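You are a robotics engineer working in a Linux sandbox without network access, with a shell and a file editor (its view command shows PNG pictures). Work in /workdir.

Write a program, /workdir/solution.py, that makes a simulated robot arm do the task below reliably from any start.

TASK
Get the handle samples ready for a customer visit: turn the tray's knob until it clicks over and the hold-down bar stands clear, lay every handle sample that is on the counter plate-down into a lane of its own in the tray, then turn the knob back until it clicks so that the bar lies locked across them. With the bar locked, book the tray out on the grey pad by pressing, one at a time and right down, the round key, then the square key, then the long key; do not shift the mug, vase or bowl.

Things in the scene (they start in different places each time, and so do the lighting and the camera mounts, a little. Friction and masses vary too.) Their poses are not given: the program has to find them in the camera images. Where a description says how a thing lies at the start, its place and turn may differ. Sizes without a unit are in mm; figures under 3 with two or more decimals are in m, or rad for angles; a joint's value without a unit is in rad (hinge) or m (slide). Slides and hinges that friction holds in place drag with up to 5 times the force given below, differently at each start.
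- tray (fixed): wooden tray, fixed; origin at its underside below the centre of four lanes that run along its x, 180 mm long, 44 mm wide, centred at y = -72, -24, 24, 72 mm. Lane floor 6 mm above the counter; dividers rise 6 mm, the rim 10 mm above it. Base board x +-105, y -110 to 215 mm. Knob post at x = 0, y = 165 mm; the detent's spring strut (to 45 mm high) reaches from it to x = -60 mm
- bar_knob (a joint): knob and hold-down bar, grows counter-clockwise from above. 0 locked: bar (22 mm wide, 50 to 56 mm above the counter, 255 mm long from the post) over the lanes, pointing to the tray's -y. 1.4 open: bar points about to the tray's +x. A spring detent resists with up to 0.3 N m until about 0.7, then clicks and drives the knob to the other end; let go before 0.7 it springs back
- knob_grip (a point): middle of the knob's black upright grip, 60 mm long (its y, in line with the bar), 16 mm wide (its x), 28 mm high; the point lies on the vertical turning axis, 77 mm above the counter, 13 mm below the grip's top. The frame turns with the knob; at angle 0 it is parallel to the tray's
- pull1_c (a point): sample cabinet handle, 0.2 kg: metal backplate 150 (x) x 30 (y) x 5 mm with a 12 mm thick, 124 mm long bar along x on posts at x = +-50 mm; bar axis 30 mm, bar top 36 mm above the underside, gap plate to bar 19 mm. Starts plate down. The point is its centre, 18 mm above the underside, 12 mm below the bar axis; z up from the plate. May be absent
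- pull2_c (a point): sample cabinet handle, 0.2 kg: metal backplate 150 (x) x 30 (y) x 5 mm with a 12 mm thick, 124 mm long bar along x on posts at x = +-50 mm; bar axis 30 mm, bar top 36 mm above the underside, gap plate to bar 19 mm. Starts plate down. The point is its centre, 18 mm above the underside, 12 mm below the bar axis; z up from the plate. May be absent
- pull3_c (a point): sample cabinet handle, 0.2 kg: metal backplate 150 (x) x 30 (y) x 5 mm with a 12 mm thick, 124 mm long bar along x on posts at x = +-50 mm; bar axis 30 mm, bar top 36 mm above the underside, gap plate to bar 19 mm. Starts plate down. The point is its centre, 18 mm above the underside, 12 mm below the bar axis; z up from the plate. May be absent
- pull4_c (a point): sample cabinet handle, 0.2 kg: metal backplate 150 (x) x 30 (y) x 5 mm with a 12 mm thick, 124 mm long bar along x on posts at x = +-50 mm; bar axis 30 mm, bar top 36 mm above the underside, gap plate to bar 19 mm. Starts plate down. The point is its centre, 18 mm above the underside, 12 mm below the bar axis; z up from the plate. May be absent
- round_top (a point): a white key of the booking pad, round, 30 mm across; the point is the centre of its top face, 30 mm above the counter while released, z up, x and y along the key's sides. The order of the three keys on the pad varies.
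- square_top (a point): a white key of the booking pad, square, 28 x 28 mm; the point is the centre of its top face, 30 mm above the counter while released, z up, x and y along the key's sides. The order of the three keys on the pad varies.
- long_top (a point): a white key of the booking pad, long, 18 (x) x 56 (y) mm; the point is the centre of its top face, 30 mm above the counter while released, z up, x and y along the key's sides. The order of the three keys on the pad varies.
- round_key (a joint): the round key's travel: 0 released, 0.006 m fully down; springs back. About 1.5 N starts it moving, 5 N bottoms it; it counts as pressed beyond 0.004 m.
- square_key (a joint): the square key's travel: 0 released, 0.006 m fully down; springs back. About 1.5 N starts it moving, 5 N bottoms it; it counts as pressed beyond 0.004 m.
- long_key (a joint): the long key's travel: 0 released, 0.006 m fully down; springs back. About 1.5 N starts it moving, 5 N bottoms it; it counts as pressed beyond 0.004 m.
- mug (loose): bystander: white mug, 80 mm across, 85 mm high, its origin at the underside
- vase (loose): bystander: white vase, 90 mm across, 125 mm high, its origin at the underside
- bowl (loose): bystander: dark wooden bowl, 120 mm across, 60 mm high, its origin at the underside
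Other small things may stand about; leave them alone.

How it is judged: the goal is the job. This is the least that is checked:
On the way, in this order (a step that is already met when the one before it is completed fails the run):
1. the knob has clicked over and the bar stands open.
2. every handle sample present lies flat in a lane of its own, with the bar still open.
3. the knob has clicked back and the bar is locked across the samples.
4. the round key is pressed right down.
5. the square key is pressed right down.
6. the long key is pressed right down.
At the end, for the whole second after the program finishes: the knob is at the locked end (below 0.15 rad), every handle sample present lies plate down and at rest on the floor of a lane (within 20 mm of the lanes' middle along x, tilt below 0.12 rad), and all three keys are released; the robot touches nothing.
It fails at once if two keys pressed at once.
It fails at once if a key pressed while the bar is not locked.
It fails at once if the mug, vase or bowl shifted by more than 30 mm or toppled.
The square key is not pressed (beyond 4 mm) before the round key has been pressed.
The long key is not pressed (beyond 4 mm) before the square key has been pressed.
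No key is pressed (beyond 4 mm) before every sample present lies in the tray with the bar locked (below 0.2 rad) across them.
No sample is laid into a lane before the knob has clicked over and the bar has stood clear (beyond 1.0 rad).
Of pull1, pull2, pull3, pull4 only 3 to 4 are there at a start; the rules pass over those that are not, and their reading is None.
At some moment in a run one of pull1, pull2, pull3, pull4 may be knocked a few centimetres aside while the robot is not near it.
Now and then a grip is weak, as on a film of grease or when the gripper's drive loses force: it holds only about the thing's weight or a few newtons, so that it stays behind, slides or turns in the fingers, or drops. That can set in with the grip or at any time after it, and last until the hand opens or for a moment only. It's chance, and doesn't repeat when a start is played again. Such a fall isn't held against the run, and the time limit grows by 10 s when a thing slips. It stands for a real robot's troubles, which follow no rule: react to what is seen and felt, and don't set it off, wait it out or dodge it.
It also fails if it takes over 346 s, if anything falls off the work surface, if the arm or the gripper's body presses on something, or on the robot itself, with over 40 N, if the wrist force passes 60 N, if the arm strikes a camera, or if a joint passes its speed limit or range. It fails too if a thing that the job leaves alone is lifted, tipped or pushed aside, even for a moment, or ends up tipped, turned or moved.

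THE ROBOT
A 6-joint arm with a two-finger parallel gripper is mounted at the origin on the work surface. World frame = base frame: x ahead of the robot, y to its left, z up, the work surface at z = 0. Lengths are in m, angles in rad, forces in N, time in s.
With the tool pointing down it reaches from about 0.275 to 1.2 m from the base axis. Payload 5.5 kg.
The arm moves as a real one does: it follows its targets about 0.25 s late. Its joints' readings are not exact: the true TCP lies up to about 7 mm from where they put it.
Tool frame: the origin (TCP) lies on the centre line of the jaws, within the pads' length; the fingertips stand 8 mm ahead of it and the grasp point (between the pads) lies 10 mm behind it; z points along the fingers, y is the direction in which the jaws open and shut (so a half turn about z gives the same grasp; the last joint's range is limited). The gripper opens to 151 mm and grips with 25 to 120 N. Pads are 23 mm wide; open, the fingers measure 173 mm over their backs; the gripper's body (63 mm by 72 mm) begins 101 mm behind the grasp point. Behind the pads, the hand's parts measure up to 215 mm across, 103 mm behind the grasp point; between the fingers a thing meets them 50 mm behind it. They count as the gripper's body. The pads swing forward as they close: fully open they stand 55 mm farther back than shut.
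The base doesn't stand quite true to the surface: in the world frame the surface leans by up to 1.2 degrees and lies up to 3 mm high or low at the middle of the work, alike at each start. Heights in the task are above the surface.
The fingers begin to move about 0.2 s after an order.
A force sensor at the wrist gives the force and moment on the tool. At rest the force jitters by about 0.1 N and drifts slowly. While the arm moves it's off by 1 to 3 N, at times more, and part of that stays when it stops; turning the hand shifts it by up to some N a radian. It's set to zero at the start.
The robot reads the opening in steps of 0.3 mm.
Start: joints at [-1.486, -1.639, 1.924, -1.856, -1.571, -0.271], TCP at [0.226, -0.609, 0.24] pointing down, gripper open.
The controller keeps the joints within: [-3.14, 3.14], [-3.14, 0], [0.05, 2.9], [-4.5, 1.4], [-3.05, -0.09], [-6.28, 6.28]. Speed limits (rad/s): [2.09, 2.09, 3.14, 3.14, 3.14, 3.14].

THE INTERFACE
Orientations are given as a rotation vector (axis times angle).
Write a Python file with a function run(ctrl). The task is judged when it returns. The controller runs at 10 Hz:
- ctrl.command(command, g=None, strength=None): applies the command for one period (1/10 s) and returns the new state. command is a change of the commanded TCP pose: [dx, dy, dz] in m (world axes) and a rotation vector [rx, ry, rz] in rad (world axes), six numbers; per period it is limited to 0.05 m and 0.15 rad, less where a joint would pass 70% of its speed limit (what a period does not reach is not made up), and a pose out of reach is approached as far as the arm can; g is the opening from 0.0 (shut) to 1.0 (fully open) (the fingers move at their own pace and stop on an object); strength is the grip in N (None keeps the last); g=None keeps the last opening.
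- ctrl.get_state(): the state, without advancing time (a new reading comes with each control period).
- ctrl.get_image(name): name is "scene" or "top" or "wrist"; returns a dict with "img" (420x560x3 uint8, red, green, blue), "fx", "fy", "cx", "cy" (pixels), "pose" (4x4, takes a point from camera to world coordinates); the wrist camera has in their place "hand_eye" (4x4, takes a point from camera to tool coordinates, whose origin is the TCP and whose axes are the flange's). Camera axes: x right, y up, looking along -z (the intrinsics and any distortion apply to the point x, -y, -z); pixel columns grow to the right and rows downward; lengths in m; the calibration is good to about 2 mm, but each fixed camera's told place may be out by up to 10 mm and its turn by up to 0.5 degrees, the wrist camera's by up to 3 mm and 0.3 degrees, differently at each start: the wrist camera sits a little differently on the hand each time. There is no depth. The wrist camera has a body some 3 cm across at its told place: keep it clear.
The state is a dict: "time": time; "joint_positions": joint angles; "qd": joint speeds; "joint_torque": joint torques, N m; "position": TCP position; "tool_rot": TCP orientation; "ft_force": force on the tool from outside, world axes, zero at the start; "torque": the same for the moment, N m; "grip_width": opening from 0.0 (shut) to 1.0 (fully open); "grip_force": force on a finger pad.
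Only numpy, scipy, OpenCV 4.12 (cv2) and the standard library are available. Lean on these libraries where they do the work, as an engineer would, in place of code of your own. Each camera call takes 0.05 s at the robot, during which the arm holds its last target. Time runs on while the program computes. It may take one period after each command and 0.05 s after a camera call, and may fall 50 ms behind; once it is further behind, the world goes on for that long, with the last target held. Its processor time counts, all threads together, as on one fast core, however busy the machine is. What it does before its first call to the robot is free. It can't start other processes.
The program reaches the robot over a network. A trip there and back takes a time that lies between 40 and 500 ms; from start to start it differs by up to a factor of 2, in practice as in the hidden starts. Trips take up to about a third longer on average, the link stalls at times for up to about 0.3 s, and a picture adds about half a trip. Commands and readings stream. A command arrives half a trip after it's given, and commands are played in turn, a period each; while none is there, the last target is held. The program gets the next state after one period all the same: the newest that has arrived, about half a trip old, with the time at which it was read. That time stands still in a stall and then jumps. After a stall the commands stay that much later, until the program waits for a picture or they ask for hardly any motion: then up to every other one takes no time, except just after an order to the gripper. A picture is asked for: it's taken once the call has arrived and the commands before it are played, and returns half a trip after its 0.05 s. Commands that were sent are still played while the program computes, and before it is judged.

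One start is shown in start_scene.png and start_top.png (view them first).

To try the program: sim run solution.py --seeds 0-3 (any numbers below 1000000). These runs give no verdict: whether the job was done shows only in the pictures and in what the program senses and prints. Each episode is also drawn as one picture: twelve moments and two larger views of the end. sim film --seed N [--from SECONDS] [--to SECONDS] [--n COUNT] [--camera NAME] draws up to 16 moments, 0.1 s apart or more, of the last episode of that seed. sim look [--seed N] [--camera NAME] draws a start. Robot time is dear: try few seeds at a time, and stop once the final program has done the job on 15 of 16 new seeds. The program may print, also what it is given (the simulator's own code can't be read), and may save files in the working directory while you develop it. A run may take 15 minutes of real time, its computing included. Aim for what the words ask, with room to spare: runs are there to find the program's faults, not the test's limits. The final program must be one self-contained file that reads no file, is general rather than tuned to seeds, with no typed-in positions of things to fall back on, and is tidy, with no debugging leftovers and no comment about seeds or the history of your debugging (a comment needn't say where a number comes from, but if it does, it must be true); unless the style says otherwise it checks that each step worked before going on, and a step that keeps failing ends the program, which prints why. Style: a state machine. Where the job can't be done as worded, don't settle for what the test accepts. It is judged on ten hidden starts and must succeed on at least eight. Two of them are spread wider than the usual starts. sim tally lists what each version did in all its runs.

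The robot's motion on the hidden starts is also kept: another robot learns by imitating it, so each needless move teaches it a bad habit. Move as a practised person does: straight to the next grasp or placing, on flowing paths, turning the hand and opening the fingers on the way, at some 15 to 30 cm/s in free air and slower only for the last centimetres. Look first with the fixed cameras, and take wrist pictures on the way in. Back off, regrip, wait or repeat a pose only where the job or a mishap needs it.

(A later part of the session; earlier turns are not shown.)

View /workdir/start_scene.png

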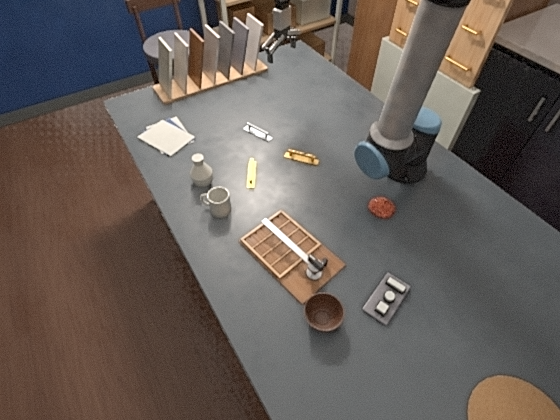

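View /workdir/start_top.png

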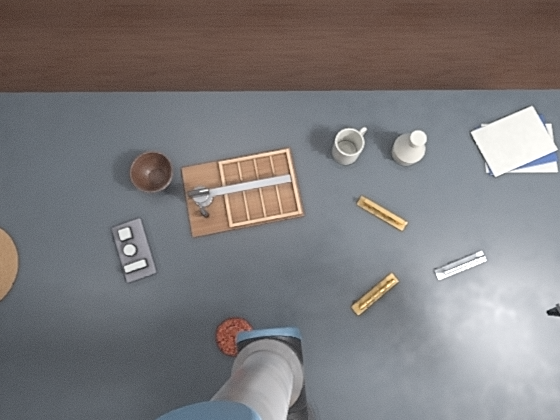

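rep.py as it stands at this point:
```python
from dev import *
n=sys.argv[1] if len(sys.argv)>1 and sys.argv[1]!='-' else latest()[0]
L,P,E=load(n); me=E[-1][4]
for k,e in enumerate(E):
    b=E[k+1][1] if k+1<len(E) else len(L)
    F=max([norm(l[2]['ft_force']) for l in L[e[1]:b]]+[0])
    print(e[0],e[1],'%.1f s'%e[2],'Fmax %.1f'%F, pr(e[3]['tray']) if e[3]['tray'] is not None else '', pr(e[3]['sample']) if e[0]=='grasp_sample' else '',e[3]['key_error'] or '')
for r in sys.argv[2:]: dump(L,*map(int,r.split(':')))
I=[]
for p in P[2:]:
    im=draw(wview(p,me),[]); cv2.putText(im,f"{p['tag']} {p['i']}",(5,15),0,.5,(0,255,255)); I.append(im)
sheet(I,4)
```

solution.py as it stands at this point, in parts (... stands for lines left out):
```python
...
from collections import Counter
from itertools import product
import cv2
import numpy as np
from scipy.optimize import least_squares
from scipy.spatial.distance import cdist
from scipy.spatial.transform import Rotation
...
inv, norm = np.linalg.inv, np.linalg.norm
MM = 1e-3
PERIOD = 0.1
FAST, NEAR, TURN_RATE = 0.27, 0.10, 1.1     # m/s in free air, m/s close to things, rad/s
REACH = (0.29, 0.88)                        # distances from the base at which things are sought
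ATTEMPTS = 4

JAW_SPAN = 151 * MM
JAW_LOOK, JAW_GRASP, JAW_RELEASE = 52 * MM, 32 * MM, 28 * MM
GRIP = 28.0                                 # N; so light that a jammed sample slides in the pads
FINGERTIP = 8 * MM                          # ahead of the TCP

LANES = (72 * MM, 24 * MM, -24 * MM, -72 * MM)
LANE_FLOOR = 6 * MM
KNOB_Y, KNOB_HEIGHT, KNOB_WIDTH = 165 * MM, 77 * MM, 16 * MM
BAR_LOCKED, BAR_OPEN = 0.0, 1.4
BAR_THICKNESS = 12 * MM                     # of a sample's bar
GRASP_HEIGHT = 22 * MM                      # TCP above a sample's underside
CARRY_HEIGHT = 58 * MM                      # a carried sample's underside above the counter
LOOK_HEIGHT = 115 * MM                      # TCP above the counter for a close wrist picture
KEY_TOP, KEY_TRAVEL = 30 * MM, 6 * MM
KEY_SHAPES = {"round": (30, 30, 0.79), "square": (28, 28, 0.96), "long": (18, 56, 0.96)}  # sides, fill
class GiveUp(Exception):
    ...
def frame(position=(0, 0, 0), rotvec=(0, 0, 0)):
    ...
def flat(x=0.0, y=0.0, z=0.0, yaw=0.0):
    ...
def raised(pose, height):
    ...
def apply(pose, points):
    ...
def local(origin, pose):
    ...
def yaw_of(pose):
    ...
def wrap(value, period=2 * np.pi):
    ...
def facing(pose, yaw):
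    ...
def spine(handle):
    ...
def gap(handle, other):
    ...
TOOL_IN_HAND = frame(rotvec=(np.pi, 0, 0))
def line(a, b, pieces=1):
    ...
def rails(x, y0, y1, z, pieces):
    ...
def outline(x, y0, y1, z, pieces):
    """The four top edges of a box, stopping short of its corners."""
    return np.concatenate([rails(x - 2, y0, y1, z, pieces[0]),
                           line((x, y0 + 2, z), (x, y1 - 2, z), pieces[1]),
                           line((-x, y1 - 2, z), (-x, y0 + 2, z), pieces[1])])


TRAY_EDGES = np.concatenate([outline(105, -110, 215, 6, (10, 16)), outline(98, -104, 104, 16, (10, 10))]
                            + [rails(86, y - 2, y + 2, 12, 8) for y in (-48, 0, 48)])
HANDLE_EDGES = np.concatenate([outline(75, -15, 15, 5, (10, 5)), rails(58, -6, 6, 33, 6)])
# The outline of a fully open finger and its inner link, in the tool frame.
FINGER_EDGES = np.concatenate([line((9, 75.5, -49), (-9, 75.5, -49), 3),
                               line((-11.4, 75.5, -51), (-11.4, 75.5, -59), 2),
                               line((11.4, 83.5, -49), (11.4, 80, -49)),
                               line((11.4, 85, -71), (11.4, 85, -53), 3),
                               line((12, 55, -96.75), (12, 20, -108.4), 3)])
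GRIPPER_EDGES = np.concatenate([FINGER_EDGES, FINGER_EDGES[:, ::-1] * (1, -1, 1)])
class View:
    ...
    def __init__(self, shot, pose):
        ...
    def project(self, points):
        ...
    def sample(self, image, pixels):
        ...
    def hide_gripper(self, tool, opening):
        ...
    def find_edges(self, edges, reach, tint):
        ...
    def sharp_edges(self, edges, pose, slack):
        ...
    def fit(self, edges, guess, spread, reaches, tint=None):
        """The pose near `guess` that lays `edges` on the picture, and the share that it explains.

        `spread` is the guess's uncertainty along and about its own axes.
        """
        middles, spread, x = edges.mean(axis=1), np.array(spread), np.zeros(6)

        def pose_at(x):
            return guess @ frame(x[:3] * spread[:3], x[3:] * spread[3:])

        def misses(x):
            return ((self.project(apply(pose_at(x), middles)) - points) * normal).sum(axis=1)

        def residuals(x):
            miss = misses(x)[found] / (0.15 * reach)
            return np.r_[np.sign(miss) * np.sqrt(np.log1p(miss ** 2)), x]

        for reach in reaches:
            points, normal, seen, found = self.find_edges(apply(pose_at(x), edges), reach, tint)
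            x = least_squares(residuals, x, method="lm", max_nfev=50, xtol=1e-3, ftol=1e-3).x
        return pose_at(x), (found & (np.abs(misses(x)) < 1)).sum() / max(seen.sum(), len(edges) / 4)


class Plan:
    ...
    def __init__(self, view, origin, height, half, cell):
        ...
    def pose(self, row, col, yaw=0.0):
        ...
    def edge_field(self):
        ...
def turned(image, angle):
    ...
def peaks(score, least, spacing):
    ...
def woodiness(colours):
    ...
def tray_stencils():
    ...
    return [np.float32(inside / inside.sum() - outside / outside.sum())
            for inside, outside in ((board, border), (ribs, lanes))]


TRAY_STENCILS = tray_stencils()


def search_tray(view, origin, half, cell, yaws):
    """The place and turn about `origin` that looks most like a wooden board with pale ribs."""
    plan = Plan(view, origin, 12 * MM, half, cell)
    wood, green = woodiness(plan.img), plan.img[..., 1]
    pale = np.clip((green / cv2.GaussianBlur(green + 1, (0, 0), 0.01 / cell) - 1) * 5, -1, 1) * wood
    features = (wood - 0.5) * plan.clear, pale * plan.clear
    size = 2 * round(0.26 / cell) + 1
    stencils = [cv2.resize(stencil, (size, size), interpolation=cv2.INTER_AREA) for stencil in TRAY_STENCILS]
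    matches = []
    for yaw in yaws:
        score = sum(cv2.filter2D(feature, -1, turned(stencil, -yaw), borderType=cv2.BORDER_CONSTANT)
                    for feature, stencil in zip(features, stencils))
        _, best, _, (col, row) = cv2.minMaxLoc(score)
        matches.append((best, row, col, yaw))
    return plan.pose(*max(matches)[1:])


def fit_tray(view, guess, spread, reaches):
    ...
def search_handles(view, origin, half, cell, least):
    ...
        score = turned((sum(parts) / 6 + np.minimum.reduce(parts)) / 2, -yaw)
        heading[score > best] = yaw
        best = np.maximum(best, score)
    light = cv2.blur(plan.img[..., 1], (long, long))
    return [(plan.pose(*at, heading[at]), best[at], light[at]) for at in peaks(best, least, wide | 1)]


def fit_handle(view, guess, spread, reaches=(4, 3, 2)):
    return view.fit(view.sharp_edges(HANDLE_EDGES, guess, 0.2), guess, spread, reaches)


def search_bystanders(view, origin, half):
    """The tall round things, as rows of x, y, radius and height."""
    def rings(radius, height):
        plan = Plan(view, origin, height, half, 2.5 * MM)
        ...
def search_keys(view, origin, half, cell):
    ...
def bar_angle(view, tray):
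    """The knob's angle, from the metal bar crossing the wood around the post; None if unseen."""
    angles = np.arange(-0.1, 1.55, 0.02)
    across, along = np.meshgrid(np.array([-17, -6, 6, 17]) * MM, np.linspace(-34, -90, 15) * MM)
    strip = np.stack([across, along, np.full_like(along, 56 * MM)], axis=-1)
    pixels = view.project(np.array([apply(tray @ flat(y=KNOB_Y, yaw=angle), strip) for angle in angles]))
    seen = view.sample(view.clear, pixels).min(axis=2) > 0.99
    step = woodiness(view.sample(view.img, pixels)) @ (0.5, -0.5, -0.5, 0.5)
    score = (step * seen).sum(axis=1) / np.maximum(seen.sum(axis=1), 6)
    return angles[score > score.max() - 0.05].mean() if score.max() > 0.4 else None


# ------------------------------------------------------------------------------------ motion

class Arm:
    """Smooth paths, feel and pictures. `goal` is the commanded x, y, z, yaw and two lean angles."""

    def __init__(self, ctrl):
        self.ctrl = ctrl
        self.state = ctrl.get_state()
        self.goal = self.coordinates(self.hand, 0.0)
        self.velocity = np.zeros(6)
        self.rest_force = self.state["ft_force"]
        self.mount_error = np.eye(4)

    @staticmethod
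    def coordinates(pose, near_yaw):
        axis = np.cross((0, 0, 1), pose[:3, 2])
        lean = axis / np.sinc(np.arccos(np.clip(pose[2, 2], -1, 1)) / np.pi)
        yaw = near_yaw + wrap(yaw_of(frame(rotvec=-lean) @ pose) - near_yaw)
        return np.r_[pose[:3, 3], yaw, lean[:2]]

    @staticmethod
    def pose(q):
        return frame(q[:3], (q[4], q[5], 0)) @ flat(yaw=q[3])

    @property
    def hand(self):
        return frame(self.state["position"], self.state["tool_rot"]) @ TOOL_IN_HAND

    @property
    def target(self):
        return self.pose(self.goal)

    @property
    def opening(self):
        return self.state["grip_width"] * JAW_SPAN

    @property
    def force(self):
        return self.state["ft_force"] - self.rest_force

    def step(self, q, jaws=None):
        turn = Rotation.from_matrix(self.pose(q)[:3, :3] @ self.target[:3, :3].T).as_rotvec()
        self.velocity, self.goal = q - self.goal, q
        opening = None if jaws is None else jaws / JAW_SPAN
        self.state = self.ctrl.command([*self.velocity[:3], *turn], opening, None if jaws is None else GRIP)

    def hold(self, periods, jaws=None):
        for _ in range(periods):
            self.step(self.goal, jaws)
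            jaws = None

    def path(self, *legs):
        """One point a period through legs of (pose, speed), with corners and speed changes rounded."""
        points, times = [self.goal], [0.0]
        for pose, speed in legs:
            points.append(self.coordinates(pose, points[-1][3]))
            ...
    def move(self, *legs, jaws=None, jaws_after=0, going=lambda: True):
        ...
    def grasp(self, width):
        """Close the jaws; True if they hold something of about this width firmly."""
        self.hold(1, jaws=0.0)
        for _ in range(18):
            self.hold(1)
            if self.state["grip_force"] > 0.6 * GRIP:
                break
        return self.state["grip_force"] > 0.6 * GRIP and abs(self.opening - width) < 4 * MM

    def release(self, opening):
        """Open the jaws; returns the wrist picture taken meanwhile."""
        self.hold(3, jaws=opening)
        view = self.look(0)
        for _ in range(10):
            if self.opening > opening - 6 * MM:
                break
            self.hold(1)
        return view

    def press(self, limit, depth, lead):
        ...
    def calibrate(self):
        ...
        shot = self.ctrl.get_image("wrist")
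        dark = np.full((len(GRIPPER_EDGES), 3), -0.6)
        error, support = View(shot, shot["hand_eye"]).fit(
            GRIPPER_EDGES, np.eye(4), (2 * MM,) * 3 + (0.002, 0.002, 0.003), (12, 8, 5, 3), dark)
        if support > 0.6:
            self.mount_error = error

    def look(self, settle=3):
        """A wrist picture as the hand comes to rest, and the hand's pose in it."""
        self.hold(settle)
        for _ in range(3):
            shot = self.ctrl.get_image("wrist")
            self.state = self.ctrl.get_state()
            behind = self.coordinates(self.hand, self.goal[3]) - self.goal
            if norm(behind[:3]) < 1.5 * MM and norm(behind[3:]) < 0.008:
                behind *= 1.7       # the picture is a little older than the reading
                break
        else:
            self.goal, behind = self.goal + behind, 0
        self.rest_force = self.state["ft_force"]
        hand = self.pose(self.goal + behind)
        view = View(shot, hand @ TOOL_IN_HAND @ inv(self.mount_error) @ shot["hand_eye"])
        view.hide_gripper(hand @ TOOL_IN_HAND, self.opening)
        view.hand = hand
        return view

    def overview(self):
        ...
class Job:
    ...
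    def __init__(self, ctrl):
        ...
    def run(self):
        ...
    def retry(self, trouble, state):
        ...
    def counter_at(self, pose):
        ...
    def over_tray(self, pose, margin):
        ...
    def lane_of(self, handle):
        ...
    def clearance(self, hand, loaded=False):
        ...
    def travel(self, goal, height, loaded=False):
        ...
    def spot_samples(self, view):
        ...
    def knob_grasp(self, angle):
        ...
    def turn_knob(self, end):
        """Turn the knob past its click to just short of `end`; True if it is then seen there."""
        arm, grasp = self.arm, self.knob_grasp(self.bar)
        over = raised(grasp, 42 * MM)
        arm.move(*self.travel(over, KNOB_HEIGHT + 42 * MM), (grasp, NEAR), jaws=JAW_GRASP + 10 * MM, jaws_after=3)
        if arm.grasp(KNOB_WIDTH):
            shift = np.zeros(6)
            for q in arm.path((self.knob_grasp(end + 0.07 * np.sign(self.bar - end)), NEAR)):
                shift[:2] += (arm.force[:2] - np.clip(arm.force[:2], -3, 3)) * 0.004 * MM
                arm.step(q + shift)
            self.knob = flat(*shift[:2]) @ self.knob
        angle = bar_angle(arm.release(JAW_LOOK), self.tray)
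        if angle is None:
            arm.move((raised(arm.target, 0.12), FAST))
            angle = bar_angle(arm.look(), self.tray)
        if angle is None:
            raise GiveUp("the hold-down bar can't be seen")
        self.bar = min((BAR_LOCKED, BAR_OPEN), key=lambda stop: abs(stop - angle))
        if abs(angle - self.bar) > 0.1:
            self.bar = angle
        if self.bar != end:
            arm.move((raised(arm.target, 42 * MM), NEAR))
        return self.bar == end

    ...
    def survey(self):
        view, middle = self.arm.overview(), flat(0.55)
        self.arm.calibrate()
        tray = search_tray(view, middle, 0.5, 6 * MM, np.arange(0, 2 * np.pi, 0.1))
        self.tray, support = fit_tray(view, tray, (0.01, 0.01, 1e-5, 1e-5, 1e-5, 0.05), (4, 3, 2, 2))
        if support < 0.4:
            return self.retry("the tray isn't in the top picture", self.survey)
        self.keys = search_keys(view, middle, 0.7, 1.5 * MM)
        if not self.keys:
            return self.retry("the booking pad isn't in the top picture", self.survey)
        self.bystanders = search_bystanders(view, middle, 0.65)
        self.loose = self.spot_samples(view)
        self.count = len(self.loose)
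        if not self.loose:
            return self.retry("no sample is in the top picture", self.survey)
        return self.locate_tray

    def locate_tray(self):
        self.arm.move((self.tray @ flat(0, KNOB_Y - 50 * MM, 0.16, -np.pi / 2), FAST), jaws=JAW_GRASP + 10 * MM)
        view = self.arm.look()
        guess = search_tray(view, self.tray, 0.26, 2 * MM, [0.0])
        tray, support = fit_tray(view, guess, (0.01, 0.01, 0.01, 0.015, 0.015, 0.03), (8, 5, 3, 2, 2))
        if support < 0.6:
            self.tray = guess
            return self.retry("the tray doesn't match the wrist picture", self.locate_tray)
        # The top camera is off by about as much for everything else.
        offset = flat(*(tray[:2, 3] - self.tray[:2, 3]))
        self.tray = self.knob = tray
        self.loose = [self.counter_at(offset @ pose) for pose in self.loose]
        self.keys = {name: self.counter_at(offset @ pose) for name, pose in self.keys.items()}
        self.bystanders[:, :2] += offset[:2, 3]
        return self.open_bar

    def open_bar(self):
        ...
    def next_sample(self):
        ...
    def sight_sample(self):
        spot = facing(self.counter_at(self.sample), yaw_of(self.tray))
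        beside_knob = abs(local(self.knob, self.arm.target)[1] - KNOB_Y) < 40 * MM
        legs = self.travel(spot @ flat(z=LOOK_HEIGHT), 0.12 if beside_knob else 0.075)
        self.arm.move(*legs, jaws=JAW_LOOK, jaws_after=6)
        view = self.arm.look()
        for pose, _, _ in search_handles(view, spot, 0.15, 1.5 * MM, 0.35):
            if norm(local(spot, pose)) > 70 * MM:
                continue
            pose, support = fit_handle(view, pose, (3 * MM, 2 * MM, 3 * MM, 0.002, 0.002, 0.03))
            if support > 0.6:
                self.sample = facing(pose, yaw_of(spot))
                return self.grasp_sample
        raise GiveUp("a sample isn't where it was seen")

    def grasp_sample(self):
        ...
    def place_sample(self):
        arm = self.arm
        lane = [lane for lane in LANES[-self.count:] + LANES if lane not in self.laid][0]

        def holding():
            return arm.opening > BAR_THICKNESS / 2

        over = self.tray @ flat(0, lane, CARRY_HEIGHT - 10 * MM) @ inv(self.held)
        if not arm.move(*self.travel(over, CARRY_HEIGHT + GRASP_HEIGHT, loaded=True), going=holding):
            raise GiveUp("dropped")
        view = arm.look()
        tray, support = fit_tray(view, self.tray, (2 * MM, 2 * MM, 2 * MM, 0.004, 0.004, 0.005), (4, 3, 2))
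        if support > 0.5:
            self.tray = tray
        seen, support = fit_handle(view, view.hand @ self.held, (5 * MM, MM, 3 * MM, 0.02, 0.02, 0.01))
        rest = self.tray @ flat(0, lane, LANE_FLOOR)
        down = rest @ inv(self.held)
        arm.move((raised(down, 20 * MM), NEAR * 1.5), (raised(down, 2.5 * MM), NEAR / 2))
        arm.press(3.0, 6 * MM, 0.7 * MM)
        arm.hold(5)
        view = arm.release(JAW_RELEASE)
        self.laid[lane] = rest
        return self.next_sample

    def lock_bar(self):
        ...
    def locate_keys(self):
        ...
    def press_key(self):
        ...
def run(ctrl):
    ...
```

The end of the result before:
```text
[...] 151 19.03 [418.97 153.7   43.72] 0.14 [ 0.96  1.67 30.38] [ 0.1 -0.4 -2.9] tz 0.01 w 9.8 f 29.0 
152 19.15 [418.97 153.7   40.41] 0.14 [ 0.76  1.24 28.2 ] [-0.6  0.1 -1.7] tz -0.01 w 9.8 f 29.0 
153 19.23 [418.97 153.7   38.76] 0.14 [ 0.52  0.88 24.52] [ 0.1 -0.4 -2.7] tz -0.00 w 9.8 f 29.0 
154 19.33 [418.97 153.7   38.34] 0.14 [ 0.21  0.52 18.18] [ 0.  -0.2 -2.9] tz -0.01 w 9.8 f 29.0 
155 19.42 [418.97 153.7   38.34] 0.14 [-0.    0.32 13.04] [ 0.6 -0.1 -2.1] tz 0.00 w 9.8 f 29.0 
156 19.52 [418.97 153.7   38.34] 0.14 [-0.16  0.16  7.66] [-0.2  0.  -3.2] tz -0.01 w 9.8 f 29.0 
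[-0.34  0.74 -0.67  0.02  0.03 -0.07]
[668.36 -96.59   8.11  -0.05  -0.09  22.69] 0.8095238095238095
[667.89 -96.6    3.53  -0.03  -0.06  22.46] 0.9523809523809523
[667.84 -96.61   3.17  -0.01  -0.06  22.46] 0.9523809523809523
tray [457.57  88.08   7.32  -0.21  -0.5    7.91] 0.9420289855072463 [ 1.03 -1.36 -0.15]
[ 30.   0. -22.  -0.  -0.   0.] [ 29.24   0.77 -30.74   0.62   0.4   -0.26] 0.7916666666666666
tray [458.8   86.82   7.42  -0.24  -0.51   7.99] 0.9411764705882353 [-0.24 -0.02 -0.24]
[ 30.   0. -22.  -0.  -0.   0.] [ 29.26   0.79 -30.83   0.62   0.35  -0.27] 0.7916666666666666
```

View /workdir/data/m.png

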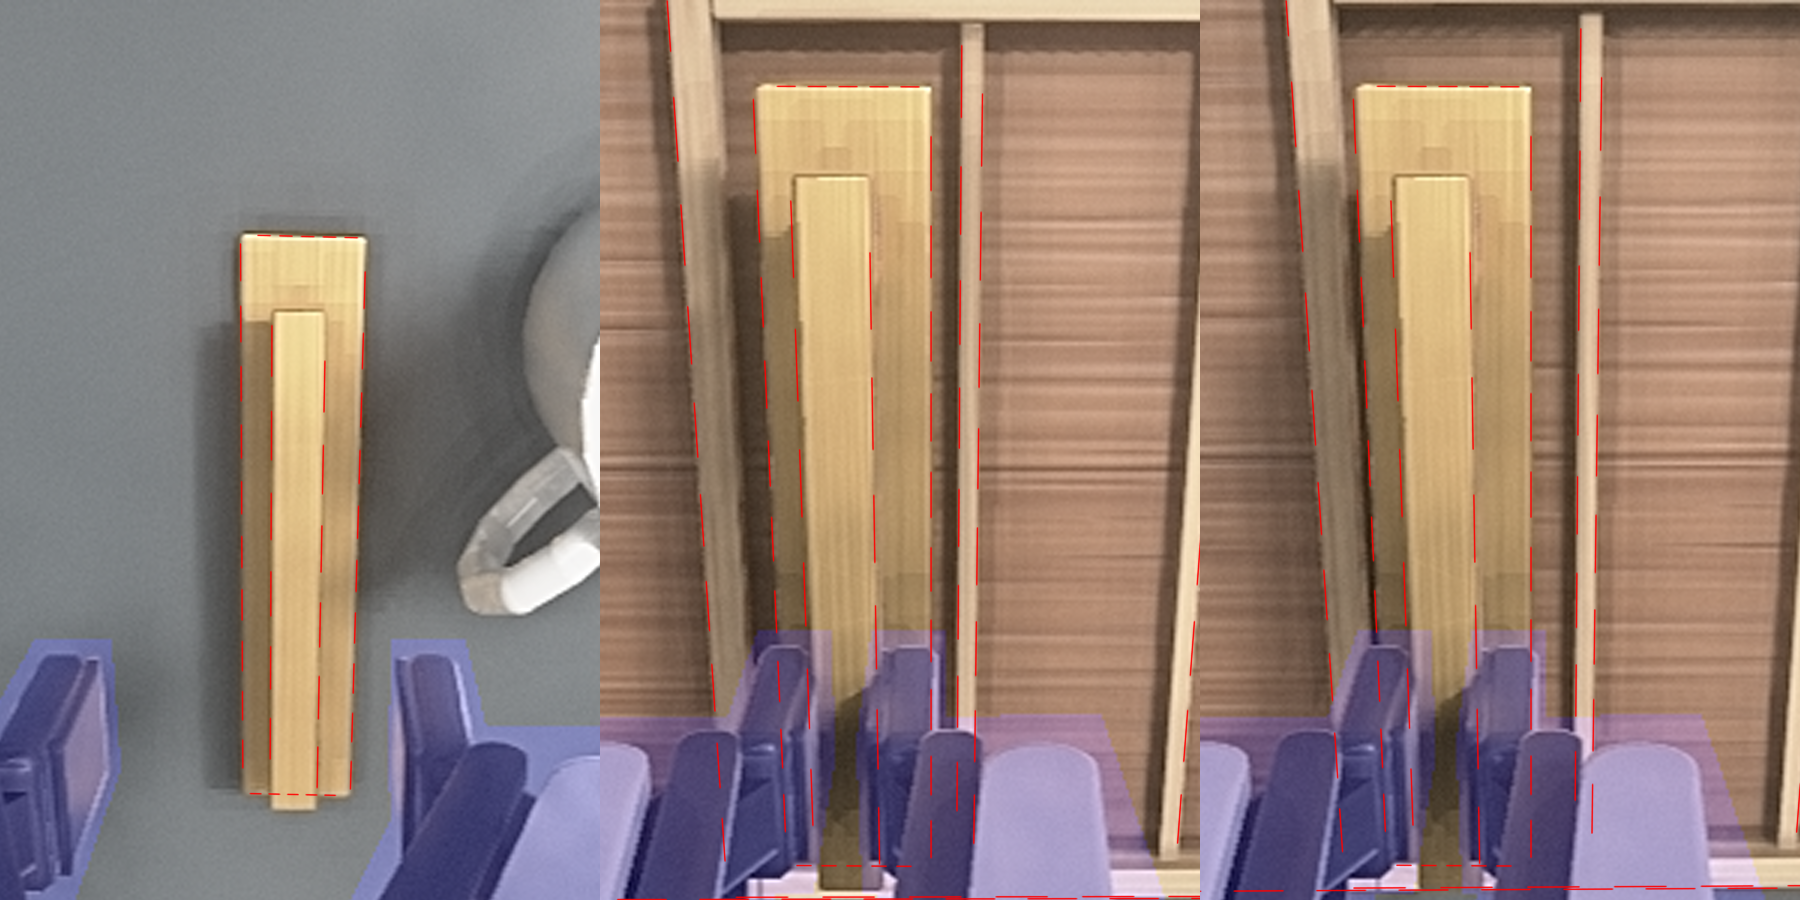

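```bash
cd /workdir; python3 - <<'E'
s=open('solution.py').read()
def rep(a,b,n=1):
    global s
    assert s.count(a)>=1,a
    s=s.replace(a,b)
rep("HANDLE_EDGES = np.concatenate([outline(75, -15, 15, 5, (10, 5)), rails(58, -6, 6, 33, 6)])",
"""# Of the plate's ends only the corners count: the bar can hide the middle.
HANDLE_END = np.concatenate([line((75, -14, 5), (75, -8, 5), 2), line((75, 8, 5), (75, 14, 5), 2),
                             line((62, -3, 35.7), (62, 3, 35.7), 2)])
HANDLE_EDGES = np.concatenate([rails(73, -15, 15, 5, 8), rails(58, -6, 6, 33, 4),
                               HANDLE_END, HANDLE_END * (-1, -1, 1)])""")
rep("return pose_at(x), (found & (np.abs(misses(x)) < 1)).sum() / max(seen.sum(), len(edges) / 4)",
    "return pose_at(x), np.exp(-misses(x)[found] ** 2).sum() / max(seen.sum(), len(edges) / 4)")
rep('''def search_tray(view, origin, half, cell, yaws):
    """The place and turn about `origin` that looks most like a wooden board with pale ribs."""
    plan = Plan(view, origin, 12 * MM, half, cell)''','''def search_tray(view, origin, reach, cell, yaws):
    """The place within `reach` of `origin`, and the turn, most like a wooden board with pale ribs."""
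    plan = Plan(view, origin, 12 * MM, reach + 0.22, cell)
    allowed = cv2.circle(np.zeros(plan.clear.shape, np.uint8), (plan.mid, plan.mid), round(reach / cell), 1, -1)''')
rep("cv2.minMaxLoc(score)","cv2.minMaxLoc(score, allowed)")
rep("search_tray(view, middle, 0.5, 6 * MM","search_tray(view, middle, 0.35, 6 * MM")
rep("search_tray(view, self.tray, 0.26, 2 * MM","search_tray(view, self.tray, 32 * MM, 2 * MM")
rep('''def fit_handle(view, guess, spread, reaches=(4, 3, 2)):
    return view.fit(view.sharp_edges(HANDLE_EDGES, guess, 0.2), guess, spread, reaches)
''','''def fit_handle(view, guess, spread, depths=(0,)):
    """The best of the fits that start from `guess` moved by each depth along the line of sight."""
    edges, sight = view.sharp_edges(HANDLE_EDGES, guess, 0.25), guess[:3, 3] - view.pose[:3, 3]
    return max((view.fit(edges, frame(depth * sight / norm(sight)) @ guess, spread, (4, 3, 2))
                for depth in depths), key=lambda fit: fit[1])
''')
rep("(3 * MM, 2 * MM, 3 * MM, 0.002, 0.002, 0.03))","(4 * MM, 2 * MM, 6 * MM, 0.002, 0.002, 0.03), (-6 * MM, 0, 6 * MM))")
a=s.index("    def look(self"); b=s.index("        self.rest_force = self.state[\"ft_force\"]\n        hand")
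s=s[:a]+'''    def look(self, settled=18 * MM):
        """A wrist picture as the hand comes to rest, asked for once it is `settled` from its target."""
        for _ in range(12):
            if norm(self.behind * (1, 1, 2, 0.1, 0.2, 0.2)) < settled:
                break
            self.hold(1)
        for _ in range(3):
            shot = self.ctrl.get_image("wrist")
            self.state = self.ctrl.get_state()
            if norm(self.behind[:3]) < 2 * MM:
                break
        else:
            self.goal = self.goal + self.behind
'''+s[b:]
rep("hand = self.pose(self.goal + behind)","hand = self.pose(self.goal + 2.5 * self.behind)     # the picture is older than the reading")
rep('''    @property
    def opening(self):''','''    @property
    def behind(self):
        return self.coordinates(self.hand, self.goal[3]) - self.goal

    @property
    def opening(self):''')
rep("view = self.look(0)","view = self.look()")
rep("        view = self.arm.look()\n        guess","        view = self.arm.look(5 * MM)\n        guess")
a=s.index("        if arm.grasp(KNOB_WIDTH):"); b=s.index("        angle = bar_angle(arm.release")
s=s[:a]+'''        arm.hold(3, jaws=KNOB_WIDTH + KNOB_PLAY, strength=2 * GRIP)
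        shift = np.zeros(6)
        for q in arm.path((self.knob_grasp(end + 0.07 * np.sign(self.bar - end)), NEAR)):
            shift[:2] += (arm.force[:2] - np.clip(arm.force[:2], -3, 3)) * 0.005 * MM
            arm.step(q + shift)
        arm.hold(2)
'''+s[b:]
rep("BAR_LOCKED, BAR_OPEN =","KNOB_PLAY = 2.5 * MM                        # a squeeze would tie the stiff arm to the knob's fixed axis\nBAR_LOCKED, BAR_OPEN =")
rep("def step(self, q, jaws=None):","def step(self, q, jaws=None, strength=GRIP):")
rep("None if jaws is None else GRIP)","None if jaws is None else strength)")
rep('''    def hold(self, periods, jaws=None):
        for _ in range(periods):
            self.step(self.goal, jaws)
            jaws = None
''','''    def hold(self, periods, jaws=None, strength=GRIP):
        for count in range(periods):
            self.step(self.goal, None if count else jaws, strength)
''')
rep("GRIP = 28.0                                 # N; so light that a jammed sample slides in the pads","GRIP = 25.0                                 # N")
rep("""        self.hold(1, jaws=0.0)
        for _ in range(18):""","""        self.hold(1)
        self.hold(1, jaws=0.0)
        for _ in range(18):""")
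rep("""        rest = self.tray @ flat(0, lane, LANE_FLOOR)
""","""        rest = self.tray @ flat(0, lane, LANE_FLOOR)
        self.held[2, 3] = min(self.held[2, 3], local(view.hand, seen)[2])
""")
open('solution.py','w').write(s)
s=open('dev.py').read().replace('q+1.7*','q+2.5*'); open('dev.py','w').write(s)
s=open('rep.py').read().replace('wview(p,me)','wview(p,me,L)'); open('rep.py','w').write(s)
E
cat solution.py harness.py > trial.py; sim run trial.py --seeds 14;python3 rep.py
```

View /workdir/data/m.png

```text
seed 14: ran (93.29 s, 1.19 s of it while the program computed)
  peaks (forces smoothed over 0.04 s; joint_speed as a share of its limit): {'wrist_N': 22.82, 'joint_speed': 0.36}
  printed:
    log 6b527c14
    Stopped: the round key didn't bottom.
seed 14 drawn, picture: /workdir/pics/film_29_14.png
1 run
survey 0 0.0 s Fmax 0.0   
locate_tray 0 1.6 s Fmax 2.6 [453.89  96.04   0.    -0.    -0.     8.56]  
open_bar 41 6.1 s Fmax 21.5 [459.92  87.52   8.21  -0.07  -0.06   7.94]  
next_sample 77 10.2 s Fmax 0.0 [459.92  87.52   8.21  -0.07  -0.06   7.94]  
sight_sample 77 10.2 s Fmax 2.8 [459.92  87.52   8.21  -0.07  -0.06   7.94]  
grasp_sample 104 13.4 s Fmax 7.5 [459.92  87.52   8.21  -0.07  -0.06   7.94] [667.44 -96.17   3.51  -0.09  -0.06  22.42] 
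place_sample 124 15.4 s Fmax 8.8 [459.92  87.52   8.21  -0.07  -0.06   7.94]  
next_sample 172 21.1 s Fmax 0.0 [458.19  87.16   7.19  -0.26  -0.51   7.97]  
sight_sample 172 21.1 s Fmax 2.8 [458.19  87.16   7.19  -0.26  -0.51   7.97]  
grasp_sample 196 24.0 s Fmax 25.3 [458.19  87.16   7.19  -0.26  -0.51   7.97] [ 484.73 -197.27   -4.32   -0.3    -0.53  -18.24] 
place_sample 215 25.9 s Fmax 8.5 [458.19  87.16   7.19  -0.26  -0.51   7.97]  
next_sample 309 36.2 s Fmax 0.0 [458.5   87.44   7.1   -0.15  -0.45   8.03]  
sight_sample 309 36.2 s Fmax 3.1 [458.5   87.44   7.1   -0.15  -0.45   8.03]  
grasp_sample 338 39.6 s Fmax 5.7 [458.5   87.44   7.1   -0.15  -0.45   8.03] [ 558.36 -334.4     2.66   -0.15   -0.45   27.52] 
place_sample 358 41.6 s Fmax 10.2 [458.5   87.44   7.1   -0.15  -0.45   8.03]  
next_sample 437 50.4 s Fmax 0.0 [459.04  85.78   7.46  -0.18  -0.55   8.02]  
sight_sample 437 50.4 s Fmax 2.7 [459.04  85.78   7.46  -0.18  -0.55   8.02]  
grasp_sample 467 53.9 s Fmax 7.0 [459.04  85.78   7.46  -0.18  -0.55   8.02] [ 479.68 -444.66   -6.23   -0.13   -0.54   19.81] 
place_sample 487 55.9 s Fmax 7.7 [459.04  85.78   7.46  -0.18  -0.55   8.02]  
next_sample 583 66.3 s Fmax 0.0 [458.8   86.67   8.    -0.11  -0.54   7.93]  
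lock_bar 583 66.3 s Fmax 18.5 [458.8   86.67   8.    -0.11  -0.54   7.93]  
locate_keys 633 71.8 s Fmax 3.2 [458.8   86.67   8.    -0.11  -0.54   7.93]  
press_key 653 74.2 s Fmax 7.9 [458.8   86.67   8.    -0.11  -0.54   7.93]  
end 828 91.7 s Fmax 0.0 [458.8   86.67   8.    -0.11  -0.54   7.93]
```

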